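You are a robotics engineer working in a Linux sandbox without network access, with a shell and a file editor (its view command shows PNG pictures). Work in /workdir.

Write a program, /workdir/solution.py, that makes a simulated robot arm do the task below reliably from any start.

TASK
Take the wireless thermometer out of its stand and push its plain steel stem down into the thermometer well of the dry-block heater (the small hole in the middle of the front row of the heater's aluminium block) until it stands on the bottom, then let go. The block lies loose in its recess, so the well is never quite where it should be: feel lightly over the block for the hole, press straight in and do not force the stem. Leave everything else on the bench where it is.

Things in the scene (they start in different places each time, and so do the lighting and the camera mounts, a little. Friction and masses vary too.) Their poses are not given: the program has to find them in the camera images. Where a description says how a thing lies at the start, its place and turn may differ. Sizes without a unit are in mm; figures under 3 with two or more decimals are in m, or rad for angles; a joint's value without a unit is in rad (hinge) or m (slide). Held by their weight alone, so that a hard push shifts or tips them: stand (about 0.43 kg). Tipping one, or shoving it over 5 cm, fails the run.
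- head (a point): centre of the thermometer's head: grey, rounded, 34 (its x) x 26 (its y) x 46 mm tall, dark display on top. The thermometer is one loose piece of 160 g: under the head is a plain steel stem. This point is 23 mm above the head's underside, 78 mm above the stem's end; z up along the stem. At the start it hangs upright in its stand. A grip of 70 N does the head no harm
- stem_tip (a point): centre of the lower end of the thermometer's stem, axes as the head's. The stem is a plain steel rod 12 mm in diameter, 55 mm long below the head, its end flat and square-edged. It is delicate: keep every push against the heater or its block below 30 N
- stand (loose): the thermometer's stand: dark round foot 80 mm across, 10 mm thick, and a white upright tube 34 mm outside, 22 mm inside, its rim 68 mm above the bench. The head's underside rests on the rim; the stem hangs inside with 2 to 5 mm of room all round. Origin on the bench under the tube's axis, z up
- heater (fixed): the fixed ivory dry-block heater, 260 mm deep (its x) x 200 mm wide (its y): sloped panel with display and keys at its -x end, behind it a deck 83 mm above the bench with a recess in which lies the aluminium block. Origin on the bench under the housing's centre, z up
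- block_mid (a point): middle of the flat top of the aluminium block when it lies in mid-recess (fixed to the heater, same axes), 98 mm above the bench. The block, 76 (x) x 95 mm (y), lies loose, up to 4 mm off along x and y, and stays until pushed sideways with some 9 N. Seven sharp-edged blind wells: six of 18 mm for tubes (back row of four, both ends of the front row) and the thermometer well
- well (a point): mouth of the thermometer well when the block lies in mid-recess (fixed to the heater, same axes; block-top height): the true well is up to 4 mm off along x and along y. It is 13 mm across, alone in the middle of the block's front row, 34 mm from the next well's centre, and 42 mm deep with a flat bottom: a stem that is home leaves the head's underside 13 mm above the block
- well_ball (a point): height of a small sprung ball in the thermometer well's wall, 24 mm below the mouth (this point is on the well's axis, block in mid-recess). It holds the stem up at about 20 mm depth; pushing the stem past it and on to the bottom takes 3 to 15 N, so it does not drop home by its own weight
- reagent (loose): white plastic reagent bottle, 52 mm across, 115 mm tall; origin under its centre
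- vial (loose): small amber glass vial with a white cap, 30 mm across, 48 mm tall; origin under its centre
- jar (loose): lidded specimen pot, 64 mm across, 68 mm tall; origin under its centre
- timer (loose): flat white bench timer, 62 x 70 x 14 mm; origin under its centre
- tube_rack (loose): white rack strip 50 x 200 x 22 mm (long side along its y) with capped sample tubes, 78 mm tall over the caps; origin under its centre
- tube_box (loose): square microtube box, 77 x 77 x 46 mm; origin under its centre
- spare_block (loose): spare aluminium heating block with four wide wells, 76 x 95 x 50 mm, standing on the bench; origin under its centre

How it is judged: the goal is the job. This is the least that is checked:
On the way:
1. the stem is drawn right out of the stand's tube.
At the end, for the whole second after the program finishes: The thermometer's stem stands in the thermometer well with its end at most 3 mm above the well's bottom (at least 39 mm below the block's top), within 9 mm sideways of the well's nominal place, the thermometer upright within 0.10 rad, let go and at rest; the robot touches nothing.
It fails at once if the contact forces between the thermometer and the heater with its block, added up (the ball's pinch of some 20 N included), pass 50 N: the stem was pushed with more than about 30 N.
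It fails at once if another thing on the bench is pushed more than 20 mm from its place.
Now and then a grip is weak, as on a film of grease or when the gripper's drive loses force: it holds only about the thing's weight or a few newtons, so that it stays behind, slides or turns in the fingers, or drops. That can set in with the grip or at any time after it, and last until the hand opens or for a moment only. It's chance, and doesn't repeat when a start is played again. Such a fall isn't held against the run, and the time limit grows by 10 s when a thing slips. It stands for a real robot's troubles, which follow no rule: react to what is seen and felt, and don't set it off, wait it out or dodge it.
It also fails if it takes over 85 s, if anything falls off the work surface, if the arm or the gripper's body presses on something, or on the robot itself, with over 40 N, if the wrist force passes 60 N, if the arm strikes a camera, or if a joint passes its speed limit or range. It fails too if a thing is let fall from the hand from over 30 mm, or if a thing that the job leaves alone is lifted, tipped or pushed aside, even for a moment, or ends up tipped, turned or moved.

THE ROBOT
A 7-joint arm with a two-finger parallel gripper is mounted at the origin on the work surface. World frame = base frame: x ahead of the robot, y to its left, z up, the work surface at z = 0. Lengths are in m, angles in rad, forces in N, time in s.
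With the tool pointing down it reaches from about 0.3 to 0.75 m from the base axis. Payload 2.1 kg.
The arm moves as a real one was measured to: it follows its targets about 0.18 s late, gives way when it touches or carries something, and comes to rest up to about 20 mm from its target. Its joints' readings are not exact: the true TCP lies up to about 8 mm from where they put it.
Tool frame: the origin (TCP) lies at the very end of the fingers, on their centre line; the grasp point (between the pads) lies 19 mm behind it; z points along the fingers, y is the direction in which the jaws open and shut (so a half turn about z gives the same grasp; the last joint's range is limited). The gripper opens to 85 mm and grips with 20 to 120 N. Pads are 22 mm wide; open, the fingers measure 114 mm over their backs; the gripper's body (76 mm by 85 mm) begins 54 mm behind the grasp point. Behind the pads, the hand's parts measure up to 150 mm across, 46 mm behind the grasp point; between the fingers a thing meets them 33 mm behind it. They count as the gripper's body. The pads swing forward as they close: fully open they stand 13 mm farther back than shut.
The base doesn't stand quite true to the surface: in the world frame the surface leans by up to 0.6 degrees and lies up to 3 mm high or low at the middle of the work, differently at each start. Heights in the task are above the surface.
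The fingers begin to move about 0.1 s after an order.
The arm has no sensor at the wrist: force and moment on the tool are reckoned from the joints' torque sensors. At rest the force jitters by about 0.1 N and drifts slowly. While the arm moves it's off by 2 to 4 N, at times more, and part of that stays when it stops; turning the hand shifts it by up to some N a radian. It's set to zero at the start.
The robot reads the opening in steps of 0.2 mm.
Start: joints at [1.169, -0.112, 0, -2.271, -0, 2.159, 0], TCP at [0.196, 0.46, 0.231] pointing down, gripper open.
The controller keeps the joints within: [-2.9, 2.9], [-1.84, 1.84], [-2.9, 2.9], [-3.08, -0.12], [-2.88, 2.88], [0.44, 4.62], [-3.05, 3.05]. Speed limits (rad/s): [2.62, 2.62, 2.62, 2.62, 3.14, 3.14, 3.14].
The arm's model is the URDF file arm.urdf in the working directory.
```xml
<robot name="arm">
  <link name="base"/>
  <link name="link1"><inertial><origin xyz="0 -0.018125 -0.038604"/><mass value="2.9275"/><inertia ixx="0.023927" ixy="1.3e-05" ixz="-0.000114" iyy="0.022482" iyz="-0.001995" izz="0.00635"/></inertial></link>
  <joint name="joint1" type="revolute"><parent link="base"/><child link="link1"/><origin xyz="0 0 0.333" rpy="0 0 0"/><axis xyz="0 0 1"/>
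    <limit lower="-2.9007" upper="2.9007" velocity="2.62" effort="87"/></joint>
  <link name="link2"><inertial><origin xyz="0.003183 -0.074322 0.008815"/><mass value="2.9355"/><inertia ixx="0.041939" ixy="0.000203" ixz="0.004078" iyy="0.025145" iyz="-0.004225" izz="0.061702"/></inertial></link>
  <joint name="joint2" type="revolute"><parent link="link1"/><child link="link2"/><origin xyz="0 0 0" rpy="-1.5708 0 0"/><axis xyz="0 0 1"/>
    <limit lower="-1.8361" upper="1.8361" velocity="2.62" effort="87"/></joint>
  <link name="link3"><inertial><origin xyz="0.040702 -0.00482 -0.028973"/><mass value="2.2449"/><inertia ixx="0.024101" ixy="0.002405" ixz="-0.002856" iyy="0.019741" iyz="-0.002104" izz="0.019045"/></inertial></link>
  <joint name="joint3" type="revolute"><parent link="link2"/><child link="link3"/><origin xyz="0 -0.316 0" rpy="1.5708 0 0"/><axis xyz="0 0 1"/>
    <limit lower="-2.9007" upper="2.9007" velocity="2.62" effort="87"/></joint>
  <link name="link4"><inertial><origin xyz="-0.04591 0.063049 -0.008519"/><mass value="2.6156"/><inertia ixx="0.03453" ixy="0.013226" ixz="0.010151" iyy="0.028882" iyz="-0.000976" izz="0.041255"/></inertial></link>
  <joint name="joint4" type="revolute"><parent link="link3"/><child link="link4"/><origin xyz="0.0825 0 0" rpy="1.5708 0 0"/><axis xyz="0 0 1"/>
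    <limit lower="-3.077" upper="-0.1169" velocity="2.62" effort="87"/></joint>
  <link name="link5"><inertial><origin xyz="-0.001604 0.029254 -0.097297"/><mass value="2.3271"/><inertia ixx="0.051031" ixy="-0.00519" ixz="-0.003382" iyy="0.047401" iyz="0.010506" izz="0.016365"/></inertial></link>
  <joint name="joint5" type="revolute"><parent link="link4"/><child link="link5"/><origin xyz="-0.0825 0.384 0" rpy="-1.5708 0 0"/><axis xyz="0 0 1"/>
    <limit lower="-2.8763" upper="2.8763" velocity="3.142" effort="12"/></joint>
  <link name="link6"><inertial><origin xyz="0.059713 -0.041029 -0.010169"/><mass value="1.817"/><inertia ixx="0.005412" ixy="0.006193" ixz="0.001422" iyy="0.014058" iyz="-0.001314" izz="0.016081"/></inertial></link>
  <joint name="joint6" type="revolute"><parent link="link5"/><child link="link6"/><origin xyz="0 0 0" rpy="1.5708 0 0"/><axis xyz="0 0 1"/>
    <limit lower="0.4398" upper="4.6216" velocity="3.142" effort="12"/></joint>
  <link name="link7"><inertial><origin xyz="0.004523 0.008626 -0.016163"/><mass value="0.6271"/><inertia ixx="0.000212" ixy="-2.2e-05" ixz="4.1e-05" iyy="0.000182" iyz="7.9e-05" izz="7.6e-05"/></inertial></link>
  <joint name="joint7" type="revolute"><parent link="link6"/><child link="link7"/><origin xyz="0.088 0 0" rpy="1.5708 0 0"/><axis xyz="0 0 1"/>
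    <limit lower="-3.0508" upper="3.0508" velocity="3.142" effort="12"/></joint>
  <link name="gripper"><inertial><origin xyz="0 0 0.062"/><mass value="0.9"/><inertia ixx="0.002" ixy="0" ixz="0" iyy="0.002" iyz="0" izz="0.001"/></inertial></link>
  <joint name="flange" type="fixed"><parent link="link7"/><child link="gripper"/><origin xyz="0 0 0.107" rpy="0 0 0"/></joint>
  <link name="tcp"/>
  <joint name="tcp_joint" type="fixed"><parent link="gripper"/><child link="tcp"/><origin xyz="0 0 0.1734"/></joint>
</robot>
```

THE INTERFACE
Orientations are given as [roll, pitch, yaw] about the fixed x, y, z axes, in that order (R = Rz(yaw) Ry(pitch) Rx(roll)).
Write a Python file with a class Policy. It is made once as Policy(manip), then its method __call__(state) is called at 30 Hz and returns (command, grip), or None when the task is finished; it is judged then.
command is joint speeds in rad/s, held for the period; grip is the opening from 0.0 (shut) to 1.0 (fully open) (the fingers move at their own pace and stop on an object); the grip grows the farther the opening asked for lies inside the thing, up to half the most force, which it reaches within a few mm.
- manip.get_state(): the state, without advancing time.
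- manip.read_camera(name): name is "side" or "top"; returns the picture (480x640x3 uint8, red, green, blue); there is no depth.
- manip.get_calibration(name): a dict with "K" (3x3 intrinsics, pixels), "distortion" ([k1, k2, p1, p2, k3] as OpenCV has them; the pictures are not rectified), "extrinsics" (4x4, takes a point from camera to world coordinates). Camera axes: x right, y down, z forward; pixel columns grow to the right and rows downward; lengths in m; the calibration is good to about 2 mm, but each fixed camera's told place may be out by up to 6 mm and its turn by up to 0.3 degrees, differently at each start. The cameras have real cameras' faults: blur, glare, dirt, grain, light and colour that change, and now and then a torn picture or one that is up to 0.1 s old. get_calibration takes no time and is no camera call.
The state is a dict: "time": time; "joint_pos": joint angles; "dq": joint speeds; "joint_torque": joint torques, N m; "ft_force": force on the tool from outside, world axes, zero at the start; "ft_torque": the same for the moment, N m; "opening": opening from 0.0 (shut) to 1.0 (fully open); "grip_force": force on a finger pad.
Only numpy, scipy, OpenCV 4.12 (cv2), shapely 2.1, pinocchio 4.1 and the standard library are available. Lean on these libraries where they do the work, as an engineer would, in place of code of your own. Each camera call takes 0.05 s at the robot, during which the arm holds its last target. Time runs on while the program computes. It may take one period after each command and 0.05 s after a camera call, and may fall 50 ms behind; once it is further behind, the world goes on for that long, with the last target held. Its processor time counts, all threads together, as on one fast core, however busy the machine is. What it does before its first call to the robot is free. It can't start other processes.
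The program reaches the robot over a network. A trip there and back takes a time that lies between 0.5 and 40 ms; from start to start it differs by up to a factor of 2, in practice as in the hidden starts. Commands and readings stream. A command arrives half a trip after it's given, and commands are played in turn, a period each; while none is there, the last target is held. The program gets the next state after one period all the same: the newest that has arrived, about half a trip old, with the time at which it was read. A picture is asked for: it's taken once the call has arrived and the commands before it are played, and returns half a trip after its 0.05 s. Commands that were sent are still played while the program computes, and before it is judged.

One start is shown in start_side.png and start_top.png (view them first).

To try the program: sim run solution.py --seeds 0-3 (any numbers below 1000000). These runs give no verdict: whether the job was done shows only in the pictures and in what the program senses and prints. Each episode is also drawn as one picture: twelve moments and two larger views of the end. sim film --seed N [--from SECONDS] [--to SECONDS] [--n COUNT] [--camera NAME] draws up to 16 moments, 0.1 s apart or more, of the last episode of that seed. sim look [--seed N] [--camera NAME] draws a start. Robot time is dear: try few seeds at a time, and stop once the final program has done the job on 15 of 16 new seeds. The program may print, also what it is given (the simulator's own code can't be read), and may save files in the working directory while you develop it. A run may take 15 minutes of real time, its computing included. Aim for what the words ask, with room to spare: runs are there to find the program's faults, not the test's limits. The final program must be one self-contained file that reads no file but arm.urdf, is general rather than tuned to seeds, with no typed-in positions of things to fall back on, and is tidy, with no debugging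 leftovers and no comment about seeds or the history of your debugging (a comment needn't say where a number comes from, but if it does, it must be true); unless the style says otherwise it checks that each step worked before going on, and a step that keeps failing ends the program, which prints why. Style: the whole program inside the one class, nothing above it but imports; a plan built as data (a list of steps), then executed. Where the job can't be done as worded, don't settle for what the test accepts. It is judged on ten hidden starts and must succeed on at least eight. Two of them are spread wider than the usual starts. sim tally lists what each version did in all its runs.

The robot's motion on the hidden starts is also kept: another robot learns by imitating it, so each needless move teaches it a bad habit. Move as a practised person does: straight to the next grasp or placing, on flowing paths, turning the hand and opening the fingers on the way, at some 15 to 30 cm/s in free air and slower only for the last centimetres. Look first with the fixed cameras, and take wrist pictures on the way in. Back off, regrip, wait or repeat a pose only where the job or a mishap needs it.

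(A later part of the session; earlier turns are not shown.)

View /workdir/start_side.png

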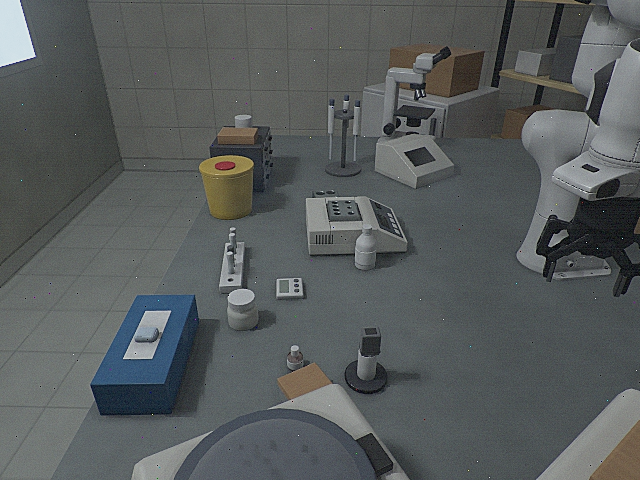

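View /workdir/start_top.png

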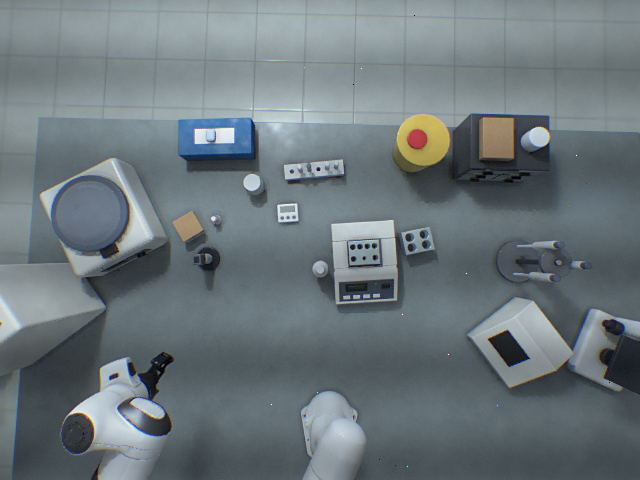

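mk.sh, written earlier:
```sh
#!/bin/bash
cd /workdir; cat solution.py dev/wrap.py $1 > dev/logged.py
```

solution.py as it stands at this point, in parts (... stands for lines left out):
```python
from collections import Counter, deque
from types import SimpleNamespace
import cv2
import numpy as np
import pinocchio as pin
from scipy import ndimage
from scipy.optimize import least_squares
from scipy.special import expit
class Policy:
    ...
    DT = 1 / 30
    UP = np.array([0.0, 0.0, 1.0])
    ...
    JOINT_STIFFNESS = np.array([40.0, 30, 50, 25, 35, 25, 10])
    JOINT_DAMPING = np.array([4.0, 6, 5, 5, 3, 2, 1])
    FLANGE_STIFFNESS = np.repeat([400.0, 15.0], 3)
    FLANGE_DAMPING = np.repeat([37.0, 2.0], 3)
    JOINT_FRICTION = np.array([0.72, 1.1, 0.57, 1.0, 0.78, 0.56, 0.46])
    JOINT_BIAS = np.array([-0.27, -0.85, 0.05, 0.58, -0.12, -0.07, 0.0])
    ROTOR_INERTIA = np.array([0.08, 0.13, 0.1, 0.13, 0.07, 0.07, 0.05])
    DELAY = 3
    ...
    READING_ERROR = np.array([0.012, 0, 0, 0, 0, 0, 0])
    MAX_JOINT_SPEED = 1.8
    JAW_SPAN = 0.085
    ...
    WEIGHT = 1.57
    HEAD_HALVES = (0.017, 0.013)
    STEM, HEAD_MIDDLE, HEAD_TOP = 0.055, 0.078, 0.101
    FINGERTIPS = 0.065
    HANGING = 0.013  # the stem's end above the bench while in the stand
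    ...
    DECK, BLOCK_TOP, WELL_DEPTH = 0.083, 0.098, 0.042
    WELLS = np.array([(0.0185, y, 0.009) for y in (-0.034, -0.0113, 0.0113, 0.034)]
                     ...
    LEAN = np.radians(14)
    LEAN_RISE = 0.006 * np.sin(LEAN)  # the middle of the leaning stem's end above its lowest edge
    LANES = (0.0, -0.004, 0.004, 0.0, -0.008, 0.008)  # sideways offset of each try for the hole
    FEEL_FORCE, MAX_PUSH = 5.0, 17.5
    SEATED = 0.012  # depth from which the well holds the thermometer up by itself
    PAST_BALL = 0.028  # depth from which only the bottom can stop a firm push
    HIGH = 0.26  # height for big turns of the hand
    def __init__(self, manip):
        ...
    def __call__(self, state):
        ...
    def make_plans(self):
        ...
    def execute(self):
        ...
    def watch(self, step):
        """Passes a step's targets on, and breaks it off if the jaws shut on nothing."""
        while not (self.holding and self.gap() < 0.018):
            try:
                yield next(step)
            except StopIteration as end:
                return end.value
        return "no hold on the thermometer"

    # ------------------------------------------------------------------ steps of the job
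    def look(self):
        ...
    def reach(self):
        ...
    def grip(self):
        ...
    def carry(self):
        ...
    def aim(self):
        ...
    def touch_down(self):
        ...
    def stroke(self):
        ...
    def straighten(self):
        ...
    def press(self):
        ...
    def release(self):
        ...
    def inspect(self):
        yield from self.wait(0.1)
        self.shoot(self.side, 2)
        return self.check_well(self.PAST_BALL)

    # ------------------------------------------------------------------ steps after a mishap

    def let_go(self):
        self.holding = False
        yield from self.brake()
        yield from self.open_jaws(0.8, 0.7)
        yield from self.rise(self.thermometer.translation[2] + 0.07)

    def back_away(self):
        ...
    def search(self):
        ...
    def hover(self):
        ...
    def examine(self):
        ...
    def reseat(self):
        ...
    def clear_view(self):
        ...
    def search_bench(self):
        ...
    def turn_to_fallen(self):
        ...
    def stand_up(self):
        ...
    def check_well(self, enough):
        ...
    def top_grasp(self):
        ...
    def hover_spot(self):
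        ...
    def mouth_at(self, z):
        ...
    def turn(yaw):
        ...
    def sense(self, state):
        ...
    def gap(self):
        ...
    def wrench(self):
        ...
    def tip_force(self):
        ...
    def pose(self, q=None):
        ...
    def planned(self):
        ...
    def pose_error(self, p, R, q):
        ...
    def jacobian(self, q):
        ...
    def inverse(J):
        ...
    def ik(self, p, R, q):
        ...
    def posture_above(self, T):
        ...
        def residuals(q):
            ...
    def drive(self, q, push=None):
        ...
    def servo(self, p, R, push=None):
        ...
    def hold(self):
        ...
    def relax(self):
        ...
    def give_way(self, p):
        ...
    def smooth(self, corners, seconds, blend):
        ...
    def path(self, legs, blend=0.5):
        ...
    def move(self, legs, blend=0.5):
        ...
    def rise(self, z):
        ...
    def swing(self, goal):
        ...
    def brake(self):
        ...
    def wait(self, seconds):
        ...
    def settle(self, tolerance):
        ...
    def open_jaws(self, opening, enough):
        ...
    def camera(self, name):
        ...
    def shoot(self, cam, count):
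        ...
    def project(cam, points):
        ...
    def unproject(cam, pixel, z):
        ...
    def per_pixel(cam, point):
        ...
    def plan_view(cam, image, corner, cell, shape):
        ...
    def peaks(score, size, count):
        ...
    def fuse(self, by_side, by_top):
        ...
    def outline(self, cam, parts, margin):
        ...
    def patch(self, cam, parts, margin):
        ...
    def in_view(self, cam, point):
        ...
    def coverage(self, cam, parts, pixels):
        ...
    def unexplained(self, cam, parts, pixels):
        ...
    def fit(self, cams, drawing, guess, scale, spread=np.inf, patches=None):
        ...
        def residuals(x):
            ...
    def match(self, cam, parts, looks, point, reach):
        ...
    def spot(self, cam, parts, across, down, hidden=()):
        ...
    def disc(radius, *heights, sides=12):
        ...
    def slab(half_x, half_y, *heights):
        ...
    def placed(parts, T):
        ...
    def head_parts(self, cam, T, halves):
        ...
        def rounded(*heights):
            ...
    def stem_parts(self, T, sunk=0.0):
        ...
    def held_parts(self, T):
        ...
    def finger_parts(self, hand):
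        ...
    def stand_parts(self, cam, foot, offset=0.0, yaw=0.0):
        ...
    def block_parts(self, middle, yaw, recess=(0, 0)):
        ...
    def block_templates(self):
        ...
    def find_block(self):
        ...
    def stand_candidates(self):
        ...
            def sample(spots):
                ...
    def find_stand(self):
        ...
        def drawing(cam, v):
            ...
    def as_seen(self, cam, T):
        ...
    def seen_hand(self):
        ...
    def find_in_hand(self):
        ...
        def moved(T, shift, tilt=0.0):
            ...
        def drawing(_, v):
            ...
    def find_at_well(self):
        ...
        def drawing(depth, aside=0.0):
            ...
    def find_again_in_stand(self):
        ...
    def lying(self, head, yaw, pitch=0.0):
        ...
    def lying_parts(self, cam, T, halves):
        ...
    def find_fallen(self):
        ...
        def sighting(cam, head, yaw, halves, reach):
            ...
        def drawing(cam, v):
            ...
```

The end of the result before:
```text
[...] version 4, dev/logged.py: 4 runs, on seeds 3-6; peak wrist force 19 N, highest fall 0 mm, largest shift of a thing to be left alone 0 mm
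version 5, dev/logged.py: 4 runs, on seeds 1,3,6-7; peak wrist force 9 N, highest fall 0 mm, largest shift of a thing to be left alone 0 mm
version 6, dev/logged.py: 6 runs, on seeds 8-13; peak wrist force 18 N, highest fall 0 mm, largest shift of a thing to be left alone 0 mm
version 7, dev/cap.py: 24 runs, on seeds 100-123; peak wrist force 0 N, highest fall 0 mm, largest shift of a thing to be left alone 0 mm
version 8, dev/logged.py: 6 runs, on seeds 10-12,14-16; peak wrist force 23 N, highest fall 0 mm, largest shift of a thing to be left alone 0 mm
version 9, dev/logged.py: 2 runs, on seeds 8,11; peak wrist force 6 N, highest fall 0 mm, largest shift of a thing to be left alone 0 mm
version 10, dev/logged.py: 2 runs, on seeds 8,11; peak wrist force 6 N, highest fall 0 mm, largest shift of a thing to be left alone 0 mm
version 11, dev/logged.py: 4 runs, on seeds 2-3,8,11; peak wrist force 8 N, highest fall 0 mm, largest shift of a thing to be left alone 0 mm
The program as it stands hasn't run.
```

```bash
cd /workdir && cat -n solution.py | sed -n '676,684p;894,990p'; cat dev/ed.py; cat dev/lg.py; sim --help; sim run --help
```

```text
   676	        """
   677	        pixels = self.patch(cam, parts, 2)
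   678	        shares = self.coverage(cam, parts, pixels).astype(np.float32)
   679	        count = shares.shape[1]
   680	        shifts = np.array([(u, v) for u in across for v in down])
   681	        index = (shifts @ (1, 640))[:, None] + pixels @ (1, 640)
   682	        now, before = (np.log((image.take(index, mode="clip") + 10) / 100) for image in (cam.grey, cam.behind))
   683	        visible = 1 - self.outline(cam, hidden, 1).take(index, mode="clip").astype(np.float32)
   684	        change, rest = (now - before) * visible, (now - shares[:, 0] * before) * visible
   894	    def find_again_in_stand(self):
   895	        """Whether the head's picture from the start is still over the stand; if so, its grasp is made ready."""
   896	        cam, start = self.side, self.as_seen(self.side, self.in_stand)
   897	        u, v, width, height = cv2.boundingRect(self.patch(cam, self.head_parts(cam, start, self.HEAD_HALVES), 2))
   898	        view = cv2.getRectSubPix(cam.grey, (width + 12, height + 12), (u + (width - 1) / 2, v + (height - 1) / 2))
   899	        _, likeness, _, cell = cv2.minMaxLoc(
   900	            cv2.matchTemplate(view, cam.behind[v:v + height, u:u + width], cv2.TM_CCOEFF_NORMED))
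   901	        if likeness < 0.7:
   902	            return False
   903	        head = start.act(self.HEAD_MIDDLE * self.UP)
   904	        shift = self.unproject(cam, self.project(cam, head) + cell - 6, head[2]) - head
   905	        self.tool, self.thermometer = self.top_grasp(), pin.SE3(self.in_stand.rotation, self.in_stand.translation + shift)
   906	        return True
   907	
   908	    def lying(self, head, yaw, pitch=0.0):
   909	        """The pose of a thermometer on its side with its head's middle at the given point, x pointing down."""
   910	        R = pin.rpy.rpyToMatrix(0.0, np.pi / 2 - pitch, float(yaw))
   911	        return pin.SE3(R, head - self.HEAD_MIDDLE * R[:, 2])
   912	
   913	    def lying_parts(self, cam, T, halves):
   914	        T = self.as_seen(cam, T)
   915	        return self.stem_parts(T) + self.head_parts(cam, T, halves)
   916	
   917	    def find_fallen(self):
   918	        """Looks for the thermometer on its side wherever the view from above has changed most."""
   919	        top, side = self.top, self.side
   920	        change = np.log((top.grey + 10) / (top.behind + 10))
   921	        change = cv2.GaussianBlur((change - cv2.blur(change, (31, 31))) ** 2, (0, 0), 3)
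   922	        self.pose()
   923	        joints = [joint.translation for joint in self.data.oMi] + [self.data.oMf[self.tcp].translation]
   924	        ball = self.disc(0.1, -0.04, 0.04)
   925	        arm = [np.vstack([a + ball, b + ball]) for a, b in zip(joints, joints[1:])]
   926	        gone = {cam.name: self.head_parts(cam, self.as_seen(cam, self.in_stand), self.HEAD_HALVES) for cam in (top, side)}
   927	        change[self.outline(top, arm + gone["top"], 2) > 0] = 0
   928	
   929	        def sighting(cam, head, yaw, halves, reach):
   930	            parts, shifts = self.lying_parts(cam, self.lying(head, yaw), halves), range(-reach, reach + 1)
   931	            return self.spot(cam, parts, shifts, shifts, gone[cam.name])
   932	
   933	        spots = [self.unproject(top, peak[::-1], 0.015) for peak in self.peaks(change, 25, 20)]
   934	        spots = [p for p in spots if 0.25 < np.hypot(*p[:2]) < 0.85 and self.in_view(side, p)][:3]
   935	        found = []
   936	        for p in spots:
   937	            yaws = np.radians(np.arange(0, 360, 10))
   938	            above, yaw = max(((sighting(top, p, yaw, (0.015, 0.015), 7), yaw) for yaw in yaws), key=lambda s: s[0].gain)
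   939	            pixel = self.project(top, p + top.offset) + above.shift
   940	            heads = [self.unproject(top, pixel, z) - top.offset for z in np.arange(0.015, 0.125, 0.008)]
   941	            found += [(above.gain + sighting(side, head, yaw, halves, 2).gain, head, yaw, halves)
   942	                      for head in heads for halves in (self.HEAD_HALVES, self.HEAD_HALVES[::-1])]
   943	        gain, head, yaw, halves = max(found, key=lambda s: s[0], default=(0, None, None, None))
   944	        if gain < 4:
   945	            return False
   946	
   947	        def drawing(cam, v):
   948	            return self.lying_parts(cam, self.lying(v[:3] + (v[5] * (cam is side), 0, 0), v[3], v[4]), halves)
   949	
   950	        v = self.fit([side, top], drawing, np.r_[head, yaw, 0, 0], (1e-3, 1e-3, 1e-3, 0.02, 0.02, 1e-3))
   951	        if v[2] < 0.025 and abs(v[4]) < 0.12:
   952	            v[2], v[4] = halves[0], 0.0
   953	        self.thermometer = self.lying(v[:3], v[3], v[4])
   954	        return True
s=open('/workdir/solution.py').read()
def rep(a,b):
    global s
    assert s.count(a)==1,(s.count(a),a);s=s.replace(a,b)
def between(a,b,new):
    global s
    i=s.index(a);j=s.index(b,i);s=s[:i]+new+s[j:]
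def save(): open('/workdir/solution.py','w').write(s)
from a1 import *
import sys
def get(key): return pickle.load(open(sorted(glob.glob('/workdir/logs/r_*%s*.pkl'%key))[-1],'rb'))
def tips(L,k='joint_pos'):
    T=[]
    for l in L:
        p,R=fk(l[k]);T.append(np.r_[np.c_[R,p],[[0,0,0,1]]]@l['tool'])
    return np.array(T)
def show(key,fn,t0=None,t1=99):
    d=get(key);L=d['log'];tags=[l['tag'] for l in L]
    if t0 is None: t0=L[tags.index('aim')]['time']-.6
    L=[l for l in L if t0<=l['time']<=t1];g=lambda k:np.array([l[k] for l in L]);T=tips(L);Tr=tips(L,'qr');X=(T[:,:3,3]-d['keep']['well'])*1e3;s=(d['keep'].get('surface',.098)-d['keep']['well'][2])*1e3
    plot(g('time'),[('xy',X[:,:2].clip(-25,25)),('z',(X[:,2]-s).clip(-50,30)),('z',(X[:,2]-s).clip(-3.5,1)),('err',((T-Tr)[:,:3,3]*1e3).clip(-6,6)),('rot',np.array([pin.log3(t[:3,:3]) for t in T]).clip(-.3,.3)*57.3),('F',g('F')),('open/gf',np.c_[g('opening')*85,g('grip_force')])],fn,g('tag'),H=200)
if __name__=='__main__': show(sys.argv[1],'../pics/%s.png'%sys.argv[2],*map(float,sys.argv[3:]))
usage: sim [-h] {run,look,film,tally} ...

positional arguments:
  {run,look,film,tally}

options:
  -h, --help            show this help message and exit
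usage: sim run [-h] [--seeds SEEDS] [--film] program

positional arguments:
  program

options:
  -h, --help     show this help message and exit
  --seeds SEEDS
  --film
```

```bash
cd /workdir && cat > dev/fault.py <<'EOF'
import json as _js
_F = _js.load(open('/workdir/dev/fault.json'))
_Logged = Policy
class Policy(_Logged):
    """Imitates a weak grip by asking for less squeeze (test of the recovery steps only)."""
    _t0 = None; _over = False; _ask = None
    def __call__(s, st):
        r = super().__call__(st)
        if r is None: return r
        cmd, g = r
        if s._t0 is None and s.step == _F['step']: s._t0 = st['time']
        if s._t0 is not None and not s._over and st['time'] >= s._t0 + _F['after']:
            if g > 0.1 or st['time'] > s._t0 + _F['after'] + _F['dur']:
                s._over = True
            else:
                if s._ask is None: s._ask = st['opening'] + _F['extra'] / 85; s._gap0 = st['opening']
                if _F.get('force') is not None:
                    s._ask += np.clip(st['grip_force'] - _F['force'], -2, 2) * 0.0002 * (st['time'] > s._t0 + _F['after'] + .3)
                g = s._ask
        return cmd, g
EOF
echo '{"step":"carry","after":0.0,"dur":0.75,"extra":3.0}' > dev/fault.json
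dev/mk.sh dev/fault.py; sim run dev/logged.py --seeds 20
```

```text
seed 20: ran (6.32 s, 0.41 s of it while the program computed)
  peaks (forces smoothed over 0.04 s; joint_speed as a share of its limit): {'wrist_N': 5.23, 'joint_speed': 0.22}
  printed:
    4.9 s, carry: no hold on the thermometer
    4.9 s, let_go: no hold on the thermometer
    4.9 s, let_go: no hold on the thermometer
    4.9 s, let_go: no hold on the thermometer
    4.9 s, let_go: no hold on the thermometer
    Giving up: no hold on the thermometer.
    log /workdir/logs/r_1799221395_18854.pkl
seed 20 drawn, picture: /workdir/pics/film_65_20.png
1 run
```

```bash
cd /workdir/dev && python3 - <<'EOF'
from ed import *
import ed
rep('''                return end.value
        return "no hold on the thermometer"
''','''                return end.value
        self.holding = False
        return "no hold on the thermometer"
''')
rep('''    def let_go(self):
        self.holding = False
''','''    def let_go(self):
''')
save()
EOF
cd ..; dev/mk.sh dev/fault.py; sim run dev/logged.py --seeds 20
```

```text
seed 20: ran (18.97 s, 0.56 s of it while the program computed)
  peaks (forces smoothed over 0.04 s; joint_speed as a share of its limit): {'wrist_N': 8.75, 'joint_speed': 0.34}
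  printed:
    4.9 s, carry: no hold on the thermometer
    5.8 s, search: thermometer still in its stand
    The thermometer stands in its well.
    log /workdir/logs/r_1799221452_19886.pkl
seed 20 drawn, picture: /workdir/pics/film_66_20.png
1 run
```

View /workdir/pics/film_66_20.png

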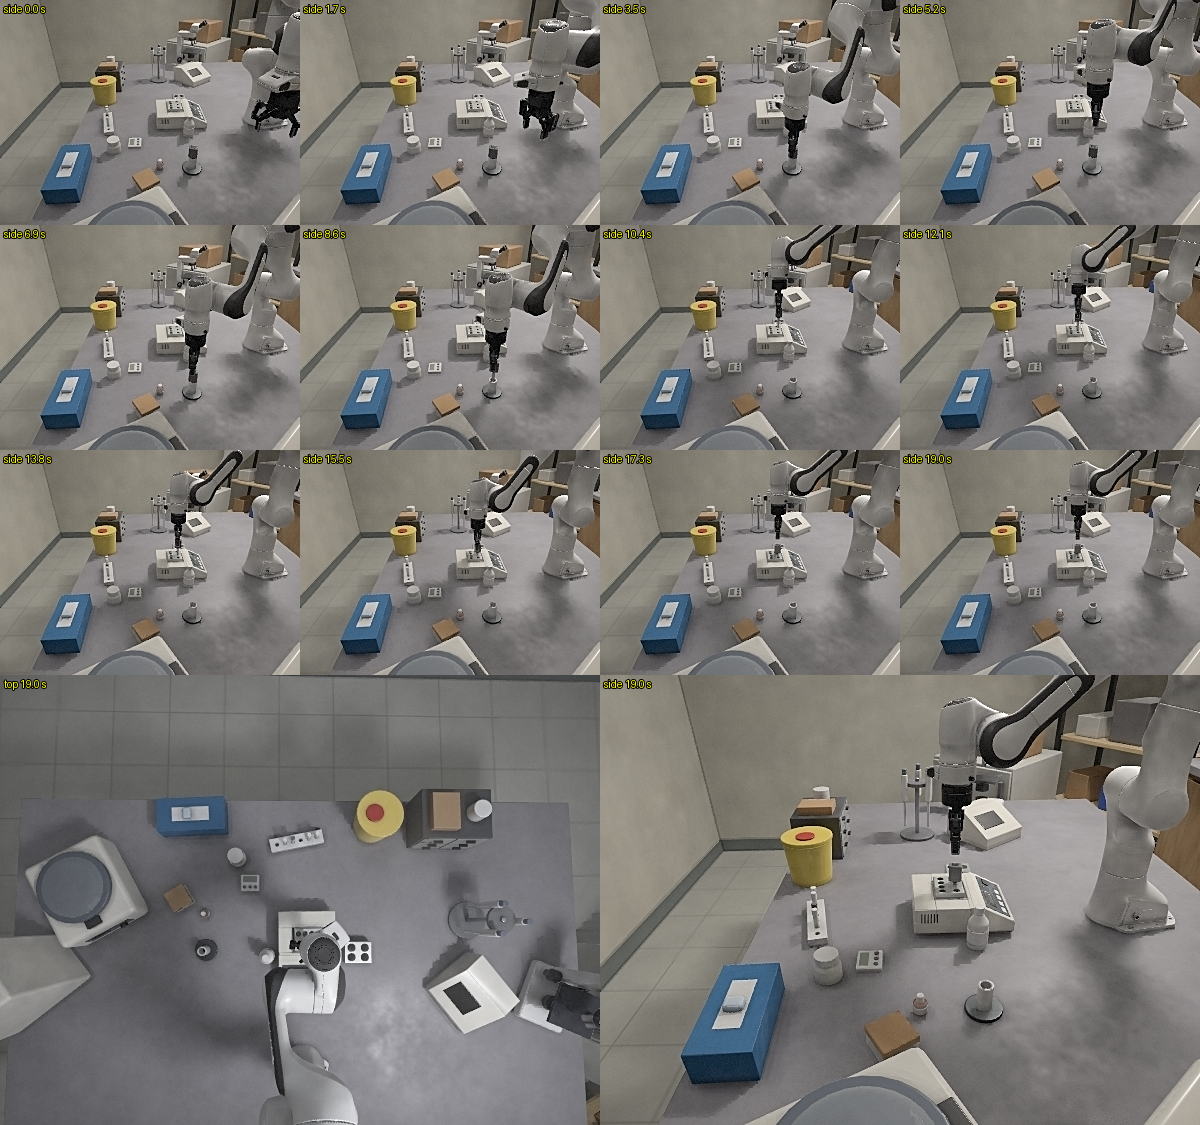

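```bash
cd /workdir && echo '{"step":"straighten","after":0.3,"dur":30,"extra":0.0,"force":2.0}' > dev/fault.json
sim run dev/logged.py --seeds 21; cd dev; OMP_NUM_THREADS=1 python3 lg.py $(ls -t ../logs | head -1 | sed 's/r_//;s/.pkl//') a
```

View /workdir/pics/a.png

```text
seed 21: ran (17.69 s, 0.72 s of it while the program computed)
  peaks (forces smoothed over 0.04 s; joint_speed as a share of its limit): {'wrist_N': 17.52, 'joint_speed': 0.3}
  printed:
    14.3 s, press: push ended at an odd depth
    The thermometer stands in its well.
    log /workdir/logs/r_1799221531_20890.pkl
seed 21 drawn, picture: /workdir/pics/film_67_21.png
1 run
```

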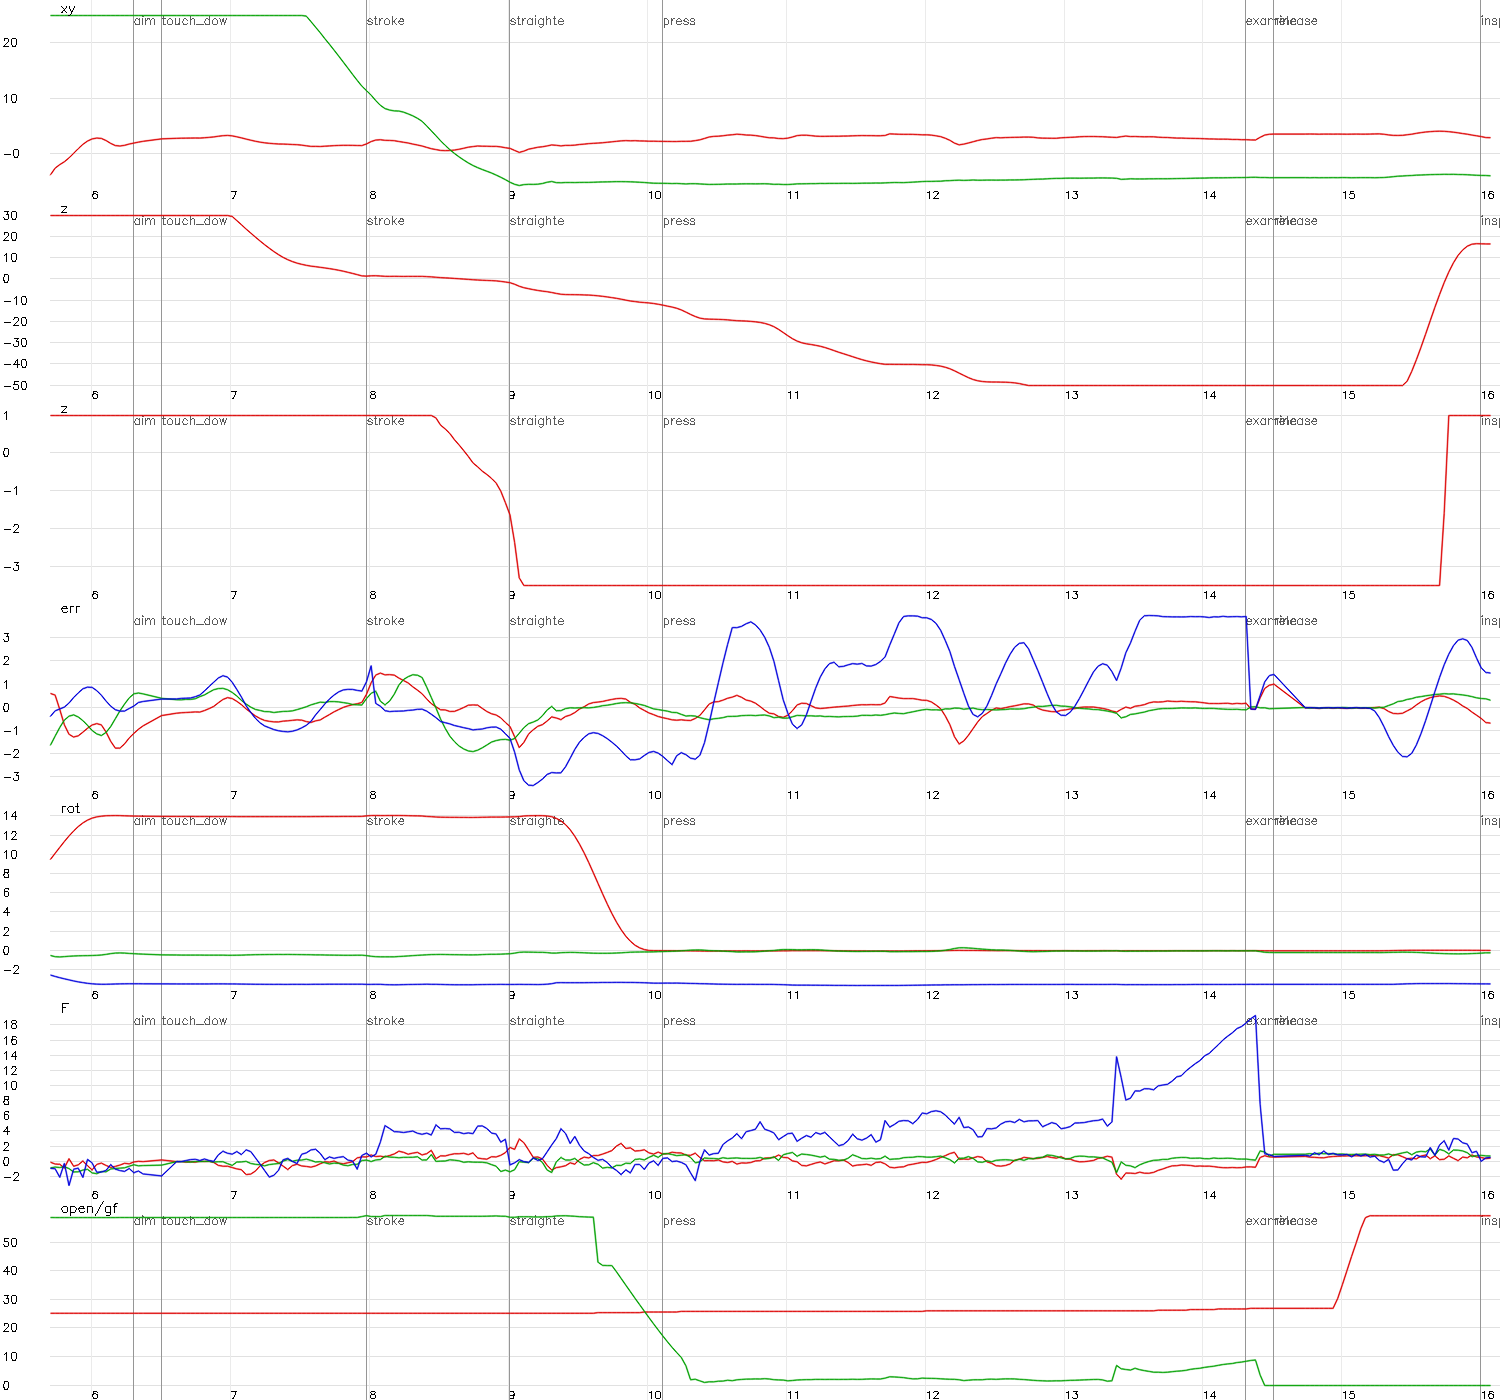

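```bash
cd /workdir && cat > dev/short.py <<'EOF'
_Logged = Policy
class Policy(_Logged):
    _once = True
    def press(s):
        if s._once:
            s._once = False
            for q in super().press():
                if s.surface - s.tip[2] > 0.018: return
                yield q
        else:
            return (yield from super().press())
EOF
dev/mk.sh dev/short.py; sim run dev/logged.py --seeds 22;  cd dev; OMP_NUM_THREADS=1 python3 lg.py $(ls -t ../logs | head -1 | sed 's/r_//;s/.pkl//') a; cd ..
echo '{"step":"carry","after":1.1,"dur":0.45,"extra":3.0}' > dev/fault.json; dev/mk.sh dev/fault.py; sim run dev/logged.py --seeds 23
```

View /workdir/pics/a.png

```text
seed 22: ran (19.01 s, 0.77 s of it while the program computed)
  peaks (forces smoothed over 0.04 s; joint_speed as a share of its limit): {'wrist_N': 11.05, 'joint_speed': 0.26}
  printed:
    12.1 s, inspect: stem not all the way down
    The thermometer stands in its well.
    log /workdir/logs/r_1799221625_22239.pkl
seed 22 drawn, picture: /workdir/pics/film_68_22.png
1 run
seed 23: ran (49.89 s, 2.41 s of it while the program computed)
  peaks (forces smoothed over 0.04 s; joint_speed as a share of its limit): {'wrist_N': 2.72, 'joint_speed': 0.25}
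  printed:
    5.7 s, carry: no hold on the thermometer
    6.6 s, search: thermometer out of sight
    17.2 s, grip: no hold on the thermometer
    19.0 s, search: thermometer out of sight
    29.4 s, grip: no hold on the thermometer
    31.2 s, search: stem not all the way down
    35.1 s, grip: no hold on the thermometer
    36.9 s, search: thermometer out of sight
    48.4 s, grip: no hold on the thermometer
    Giving up: no hold on the thermometer.
    log /workdir/logs/r_1799221722_23566.pkl
seed 23 drawn, picture: /workdir/pics/film_69_23.png
1 run
```

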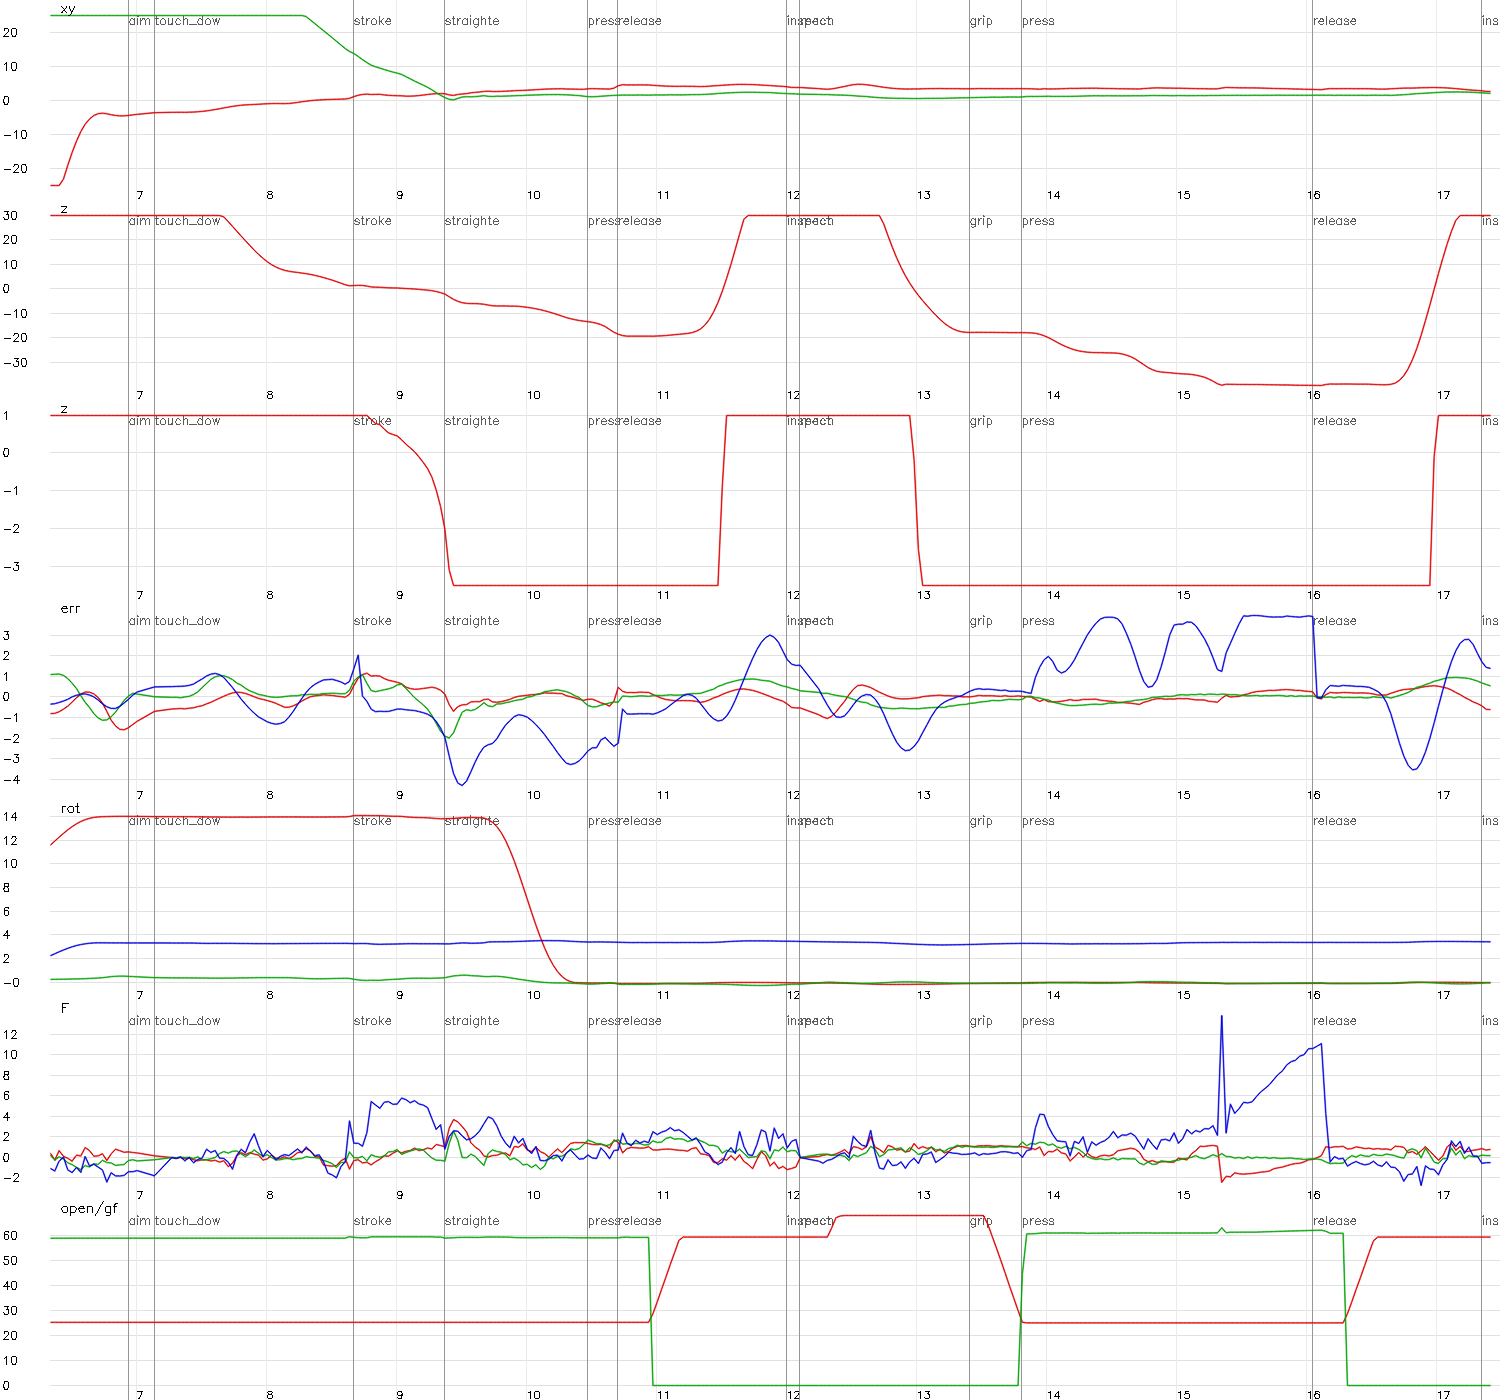

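View /workdir/pics/film_69_23.png

```bash
cd /workdir/dev; cat o5.py; cat off.py; cat common.py
```

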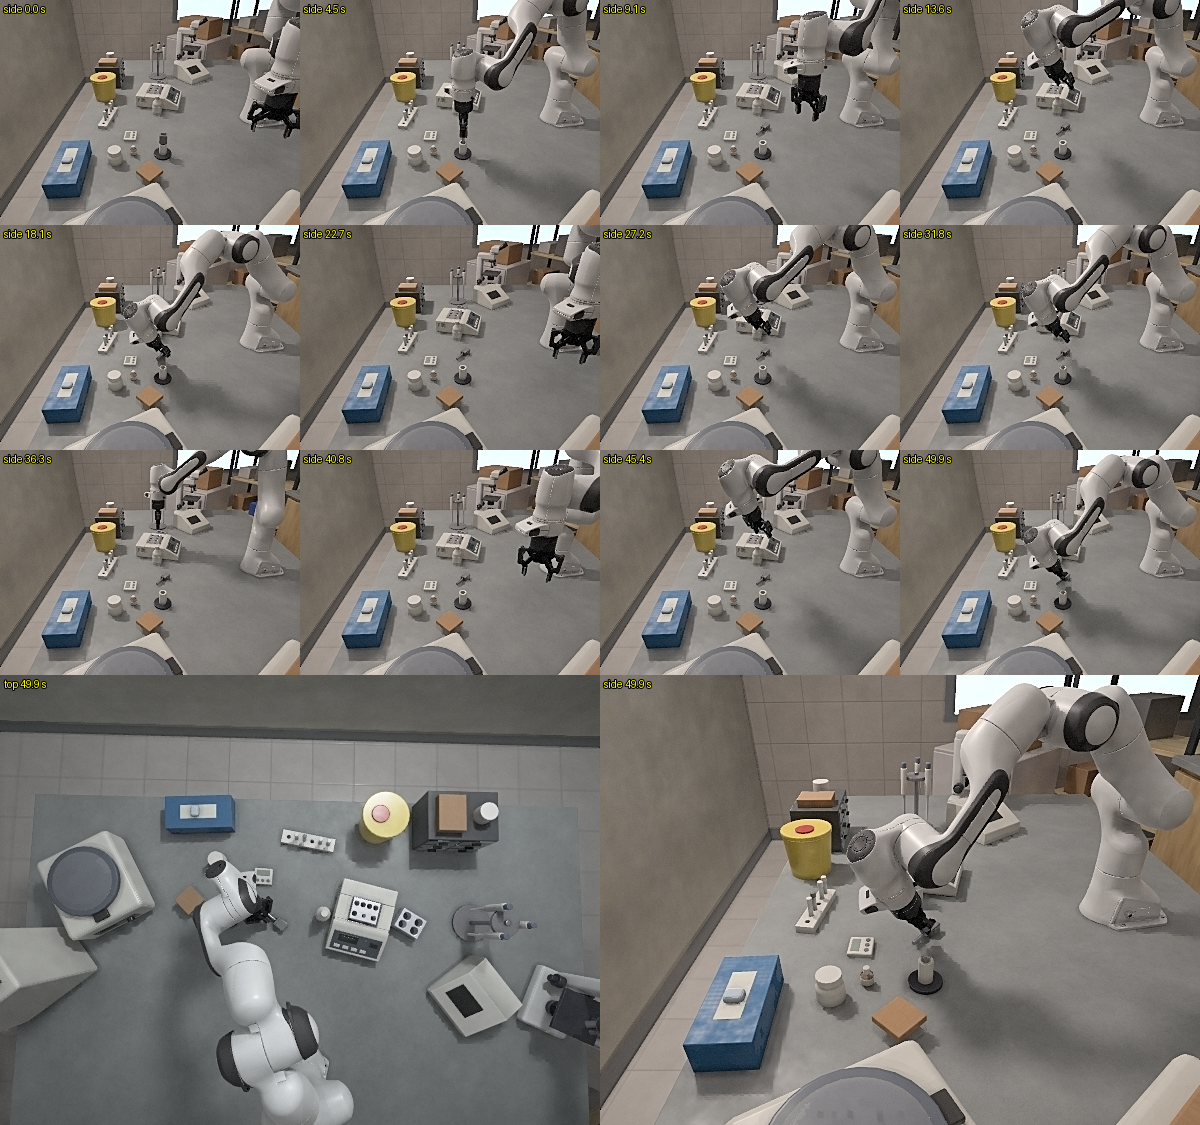

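```text
from off import *
from lg import *
class P2(solution.Policy):
    def fit(s,cams,drawing,guess,*a,**k):
        v=super().fit(cams,drawing,guess,*a,**k);s.last=(guess,v,drawing(cams[0],v));return v
A=[]
for key in sys.argv[1:]:
    d=get(key);L=d['log']
    fr={n:[p['im'] for p in d['pics'] if p['cam']==n and p['i']==0][:3] for n in('top','side')};m=Fake(d['cal'],fr);P=P2(m);P.sense(L[0]);list(P.look())
    S=[p for p in d['pics'] if p['step']=='aim']
    for a,b in zip(S[::2],S[1::2]):
        m.fr['side']=[a['im'],b['im']];P.shoot(P.side,2);P.tool=pin.SE3(b['tool']);P.sense(b['st']);P.halves=P.HEAD_HALVES if P.gap()<.03 else P.HEAD_HALVES[::-1];T=P.find_in_hand();sh=P.as_seen(P.side,P.pose()).inverse()*T
        print(key,'%.1f'%b['st']['time'],P.last[0],P.last[1].round(2),'inhand',(sh.translation*1e3).round(1),'err',((T.translation-P.tip)*1e3).round(1))
        c=P.project(P.side,P.tip+(0,0,.05));A.append(np.hstack([draw(P,P.side,[],30,76,6,c),draw(P,P.side,P.last[2]+[P.disc(.0065,0)+P.well_by_side],30,76,6,c)]))
grid(A,4,'/workdir/pics/e.png')
import sys;sys.path.insert(0,'/workdir');import os;os.chdir('/workdir')
from common import *
import time,solution
class Fake:
    def __init__(s,cal,fr): s.cal=cal;s.fr=fr;s.k=0
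    def get_calibration(s,n): return s.cal[n]
    def read_camera(s,n): s.k+=1;return s.fr[n][s.k%len(s.fr[n])]
def starts():
    for d in load(): yield Fake({n:d[n+'_cal'] for n in('top','side')},d)
    for f in sorted(glob.glob('/workdir/logs/r_*.pkl')):
        d=pickle.load(open(f,'rb'));yield Fake(d['cal'],{n:[p['im'] for p in d['pics'] if p['cam']==n and p['i']==0][:3] for n in('top','side')})
def draw(P,cam,parts,w,h,s,c=None,stretch=True):
    c=np.round(P.project(cam,np.vstack(parts)).mean(0) if c is None else c);g=cv2.getRectSubPix(cam.grey,(w+1,h+1),tuple(map(float,c)));g=cv2.normalize(g,None,0,255,cv2.NORM_MINMAX)
    im=cv2.cvtColor(cv2.resize(g,None,fx=s,fy=s,interpolation=cv2.INTER_CUBIC).clip(0,255).astype(np.uint8),cv2.COLOR_GRAY2BGR)
    for p in parts:
        q=(P.project(cam,p)-c+(w/2+.5,h/2+.5))*s-.5;cv2.polylines(im,[cv2.convexHull(np.round(q*16).astype(np.int32))],True,(0,255,0),1,cv2.LINE_AA,4)
    return im
def grid(L,n,fn='/workdir/pics/a.png'):
    L=L+[L[0]*0]*(-len(L)%n);cv2.imwrite(fn,np.vstack([np.hstack(L[i:i+n]) for i in range(0,len(L),n)]))
if __name__=='__main__':
    for m in starts():
        P=solution.Policy(m);t=time.process_time();list(P.look());print(time.process_time()-t)
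import pickle,glob,cv2,numpy as np
np.set_printoptions(precision=4,suppress=True,linewidth=160)
def load(): return [pickle.load(open(f,'rb')) for f in sorted(glob.glob('/workdir/data/c*.pkl'))]
def proj(c,P):
    E=np.linalg.inv(c['extrinsics']);P=np.asarray(P,float).reshape(-1,3)
    return cv2.projectPoints(P,cv2.Rodrigues(E[:3,:3])[0],E[:3,3],c['K'],c['distortion'])[0].reshape(-1,2)
def back(c,uv,z):
    n=cv2.undistortPoints(np.array(uv,float).reshape(-1,1,2),c['K'],c['distortion']).reshape(-1,2)
    d=np.c_[n,np.ones(len(n))]@c['extrinsics'][:3,:3].T;o=c['extrinsics'][:3,3]
    return o+d*((z-o[2])/d[:,2:3])
def crop(im,uv,w,h,s):
    p=cv2.getRectSubPix(im,(w,h),(float(round(uv[0]))+.5*(w%2==0),float(round(uv[1]))+.5*(h%2==0)))
    return cv2.resize(p,None,fx=s,fy=s,interpolation=cv2.INTER_CUBIC)[...,::-1]
```

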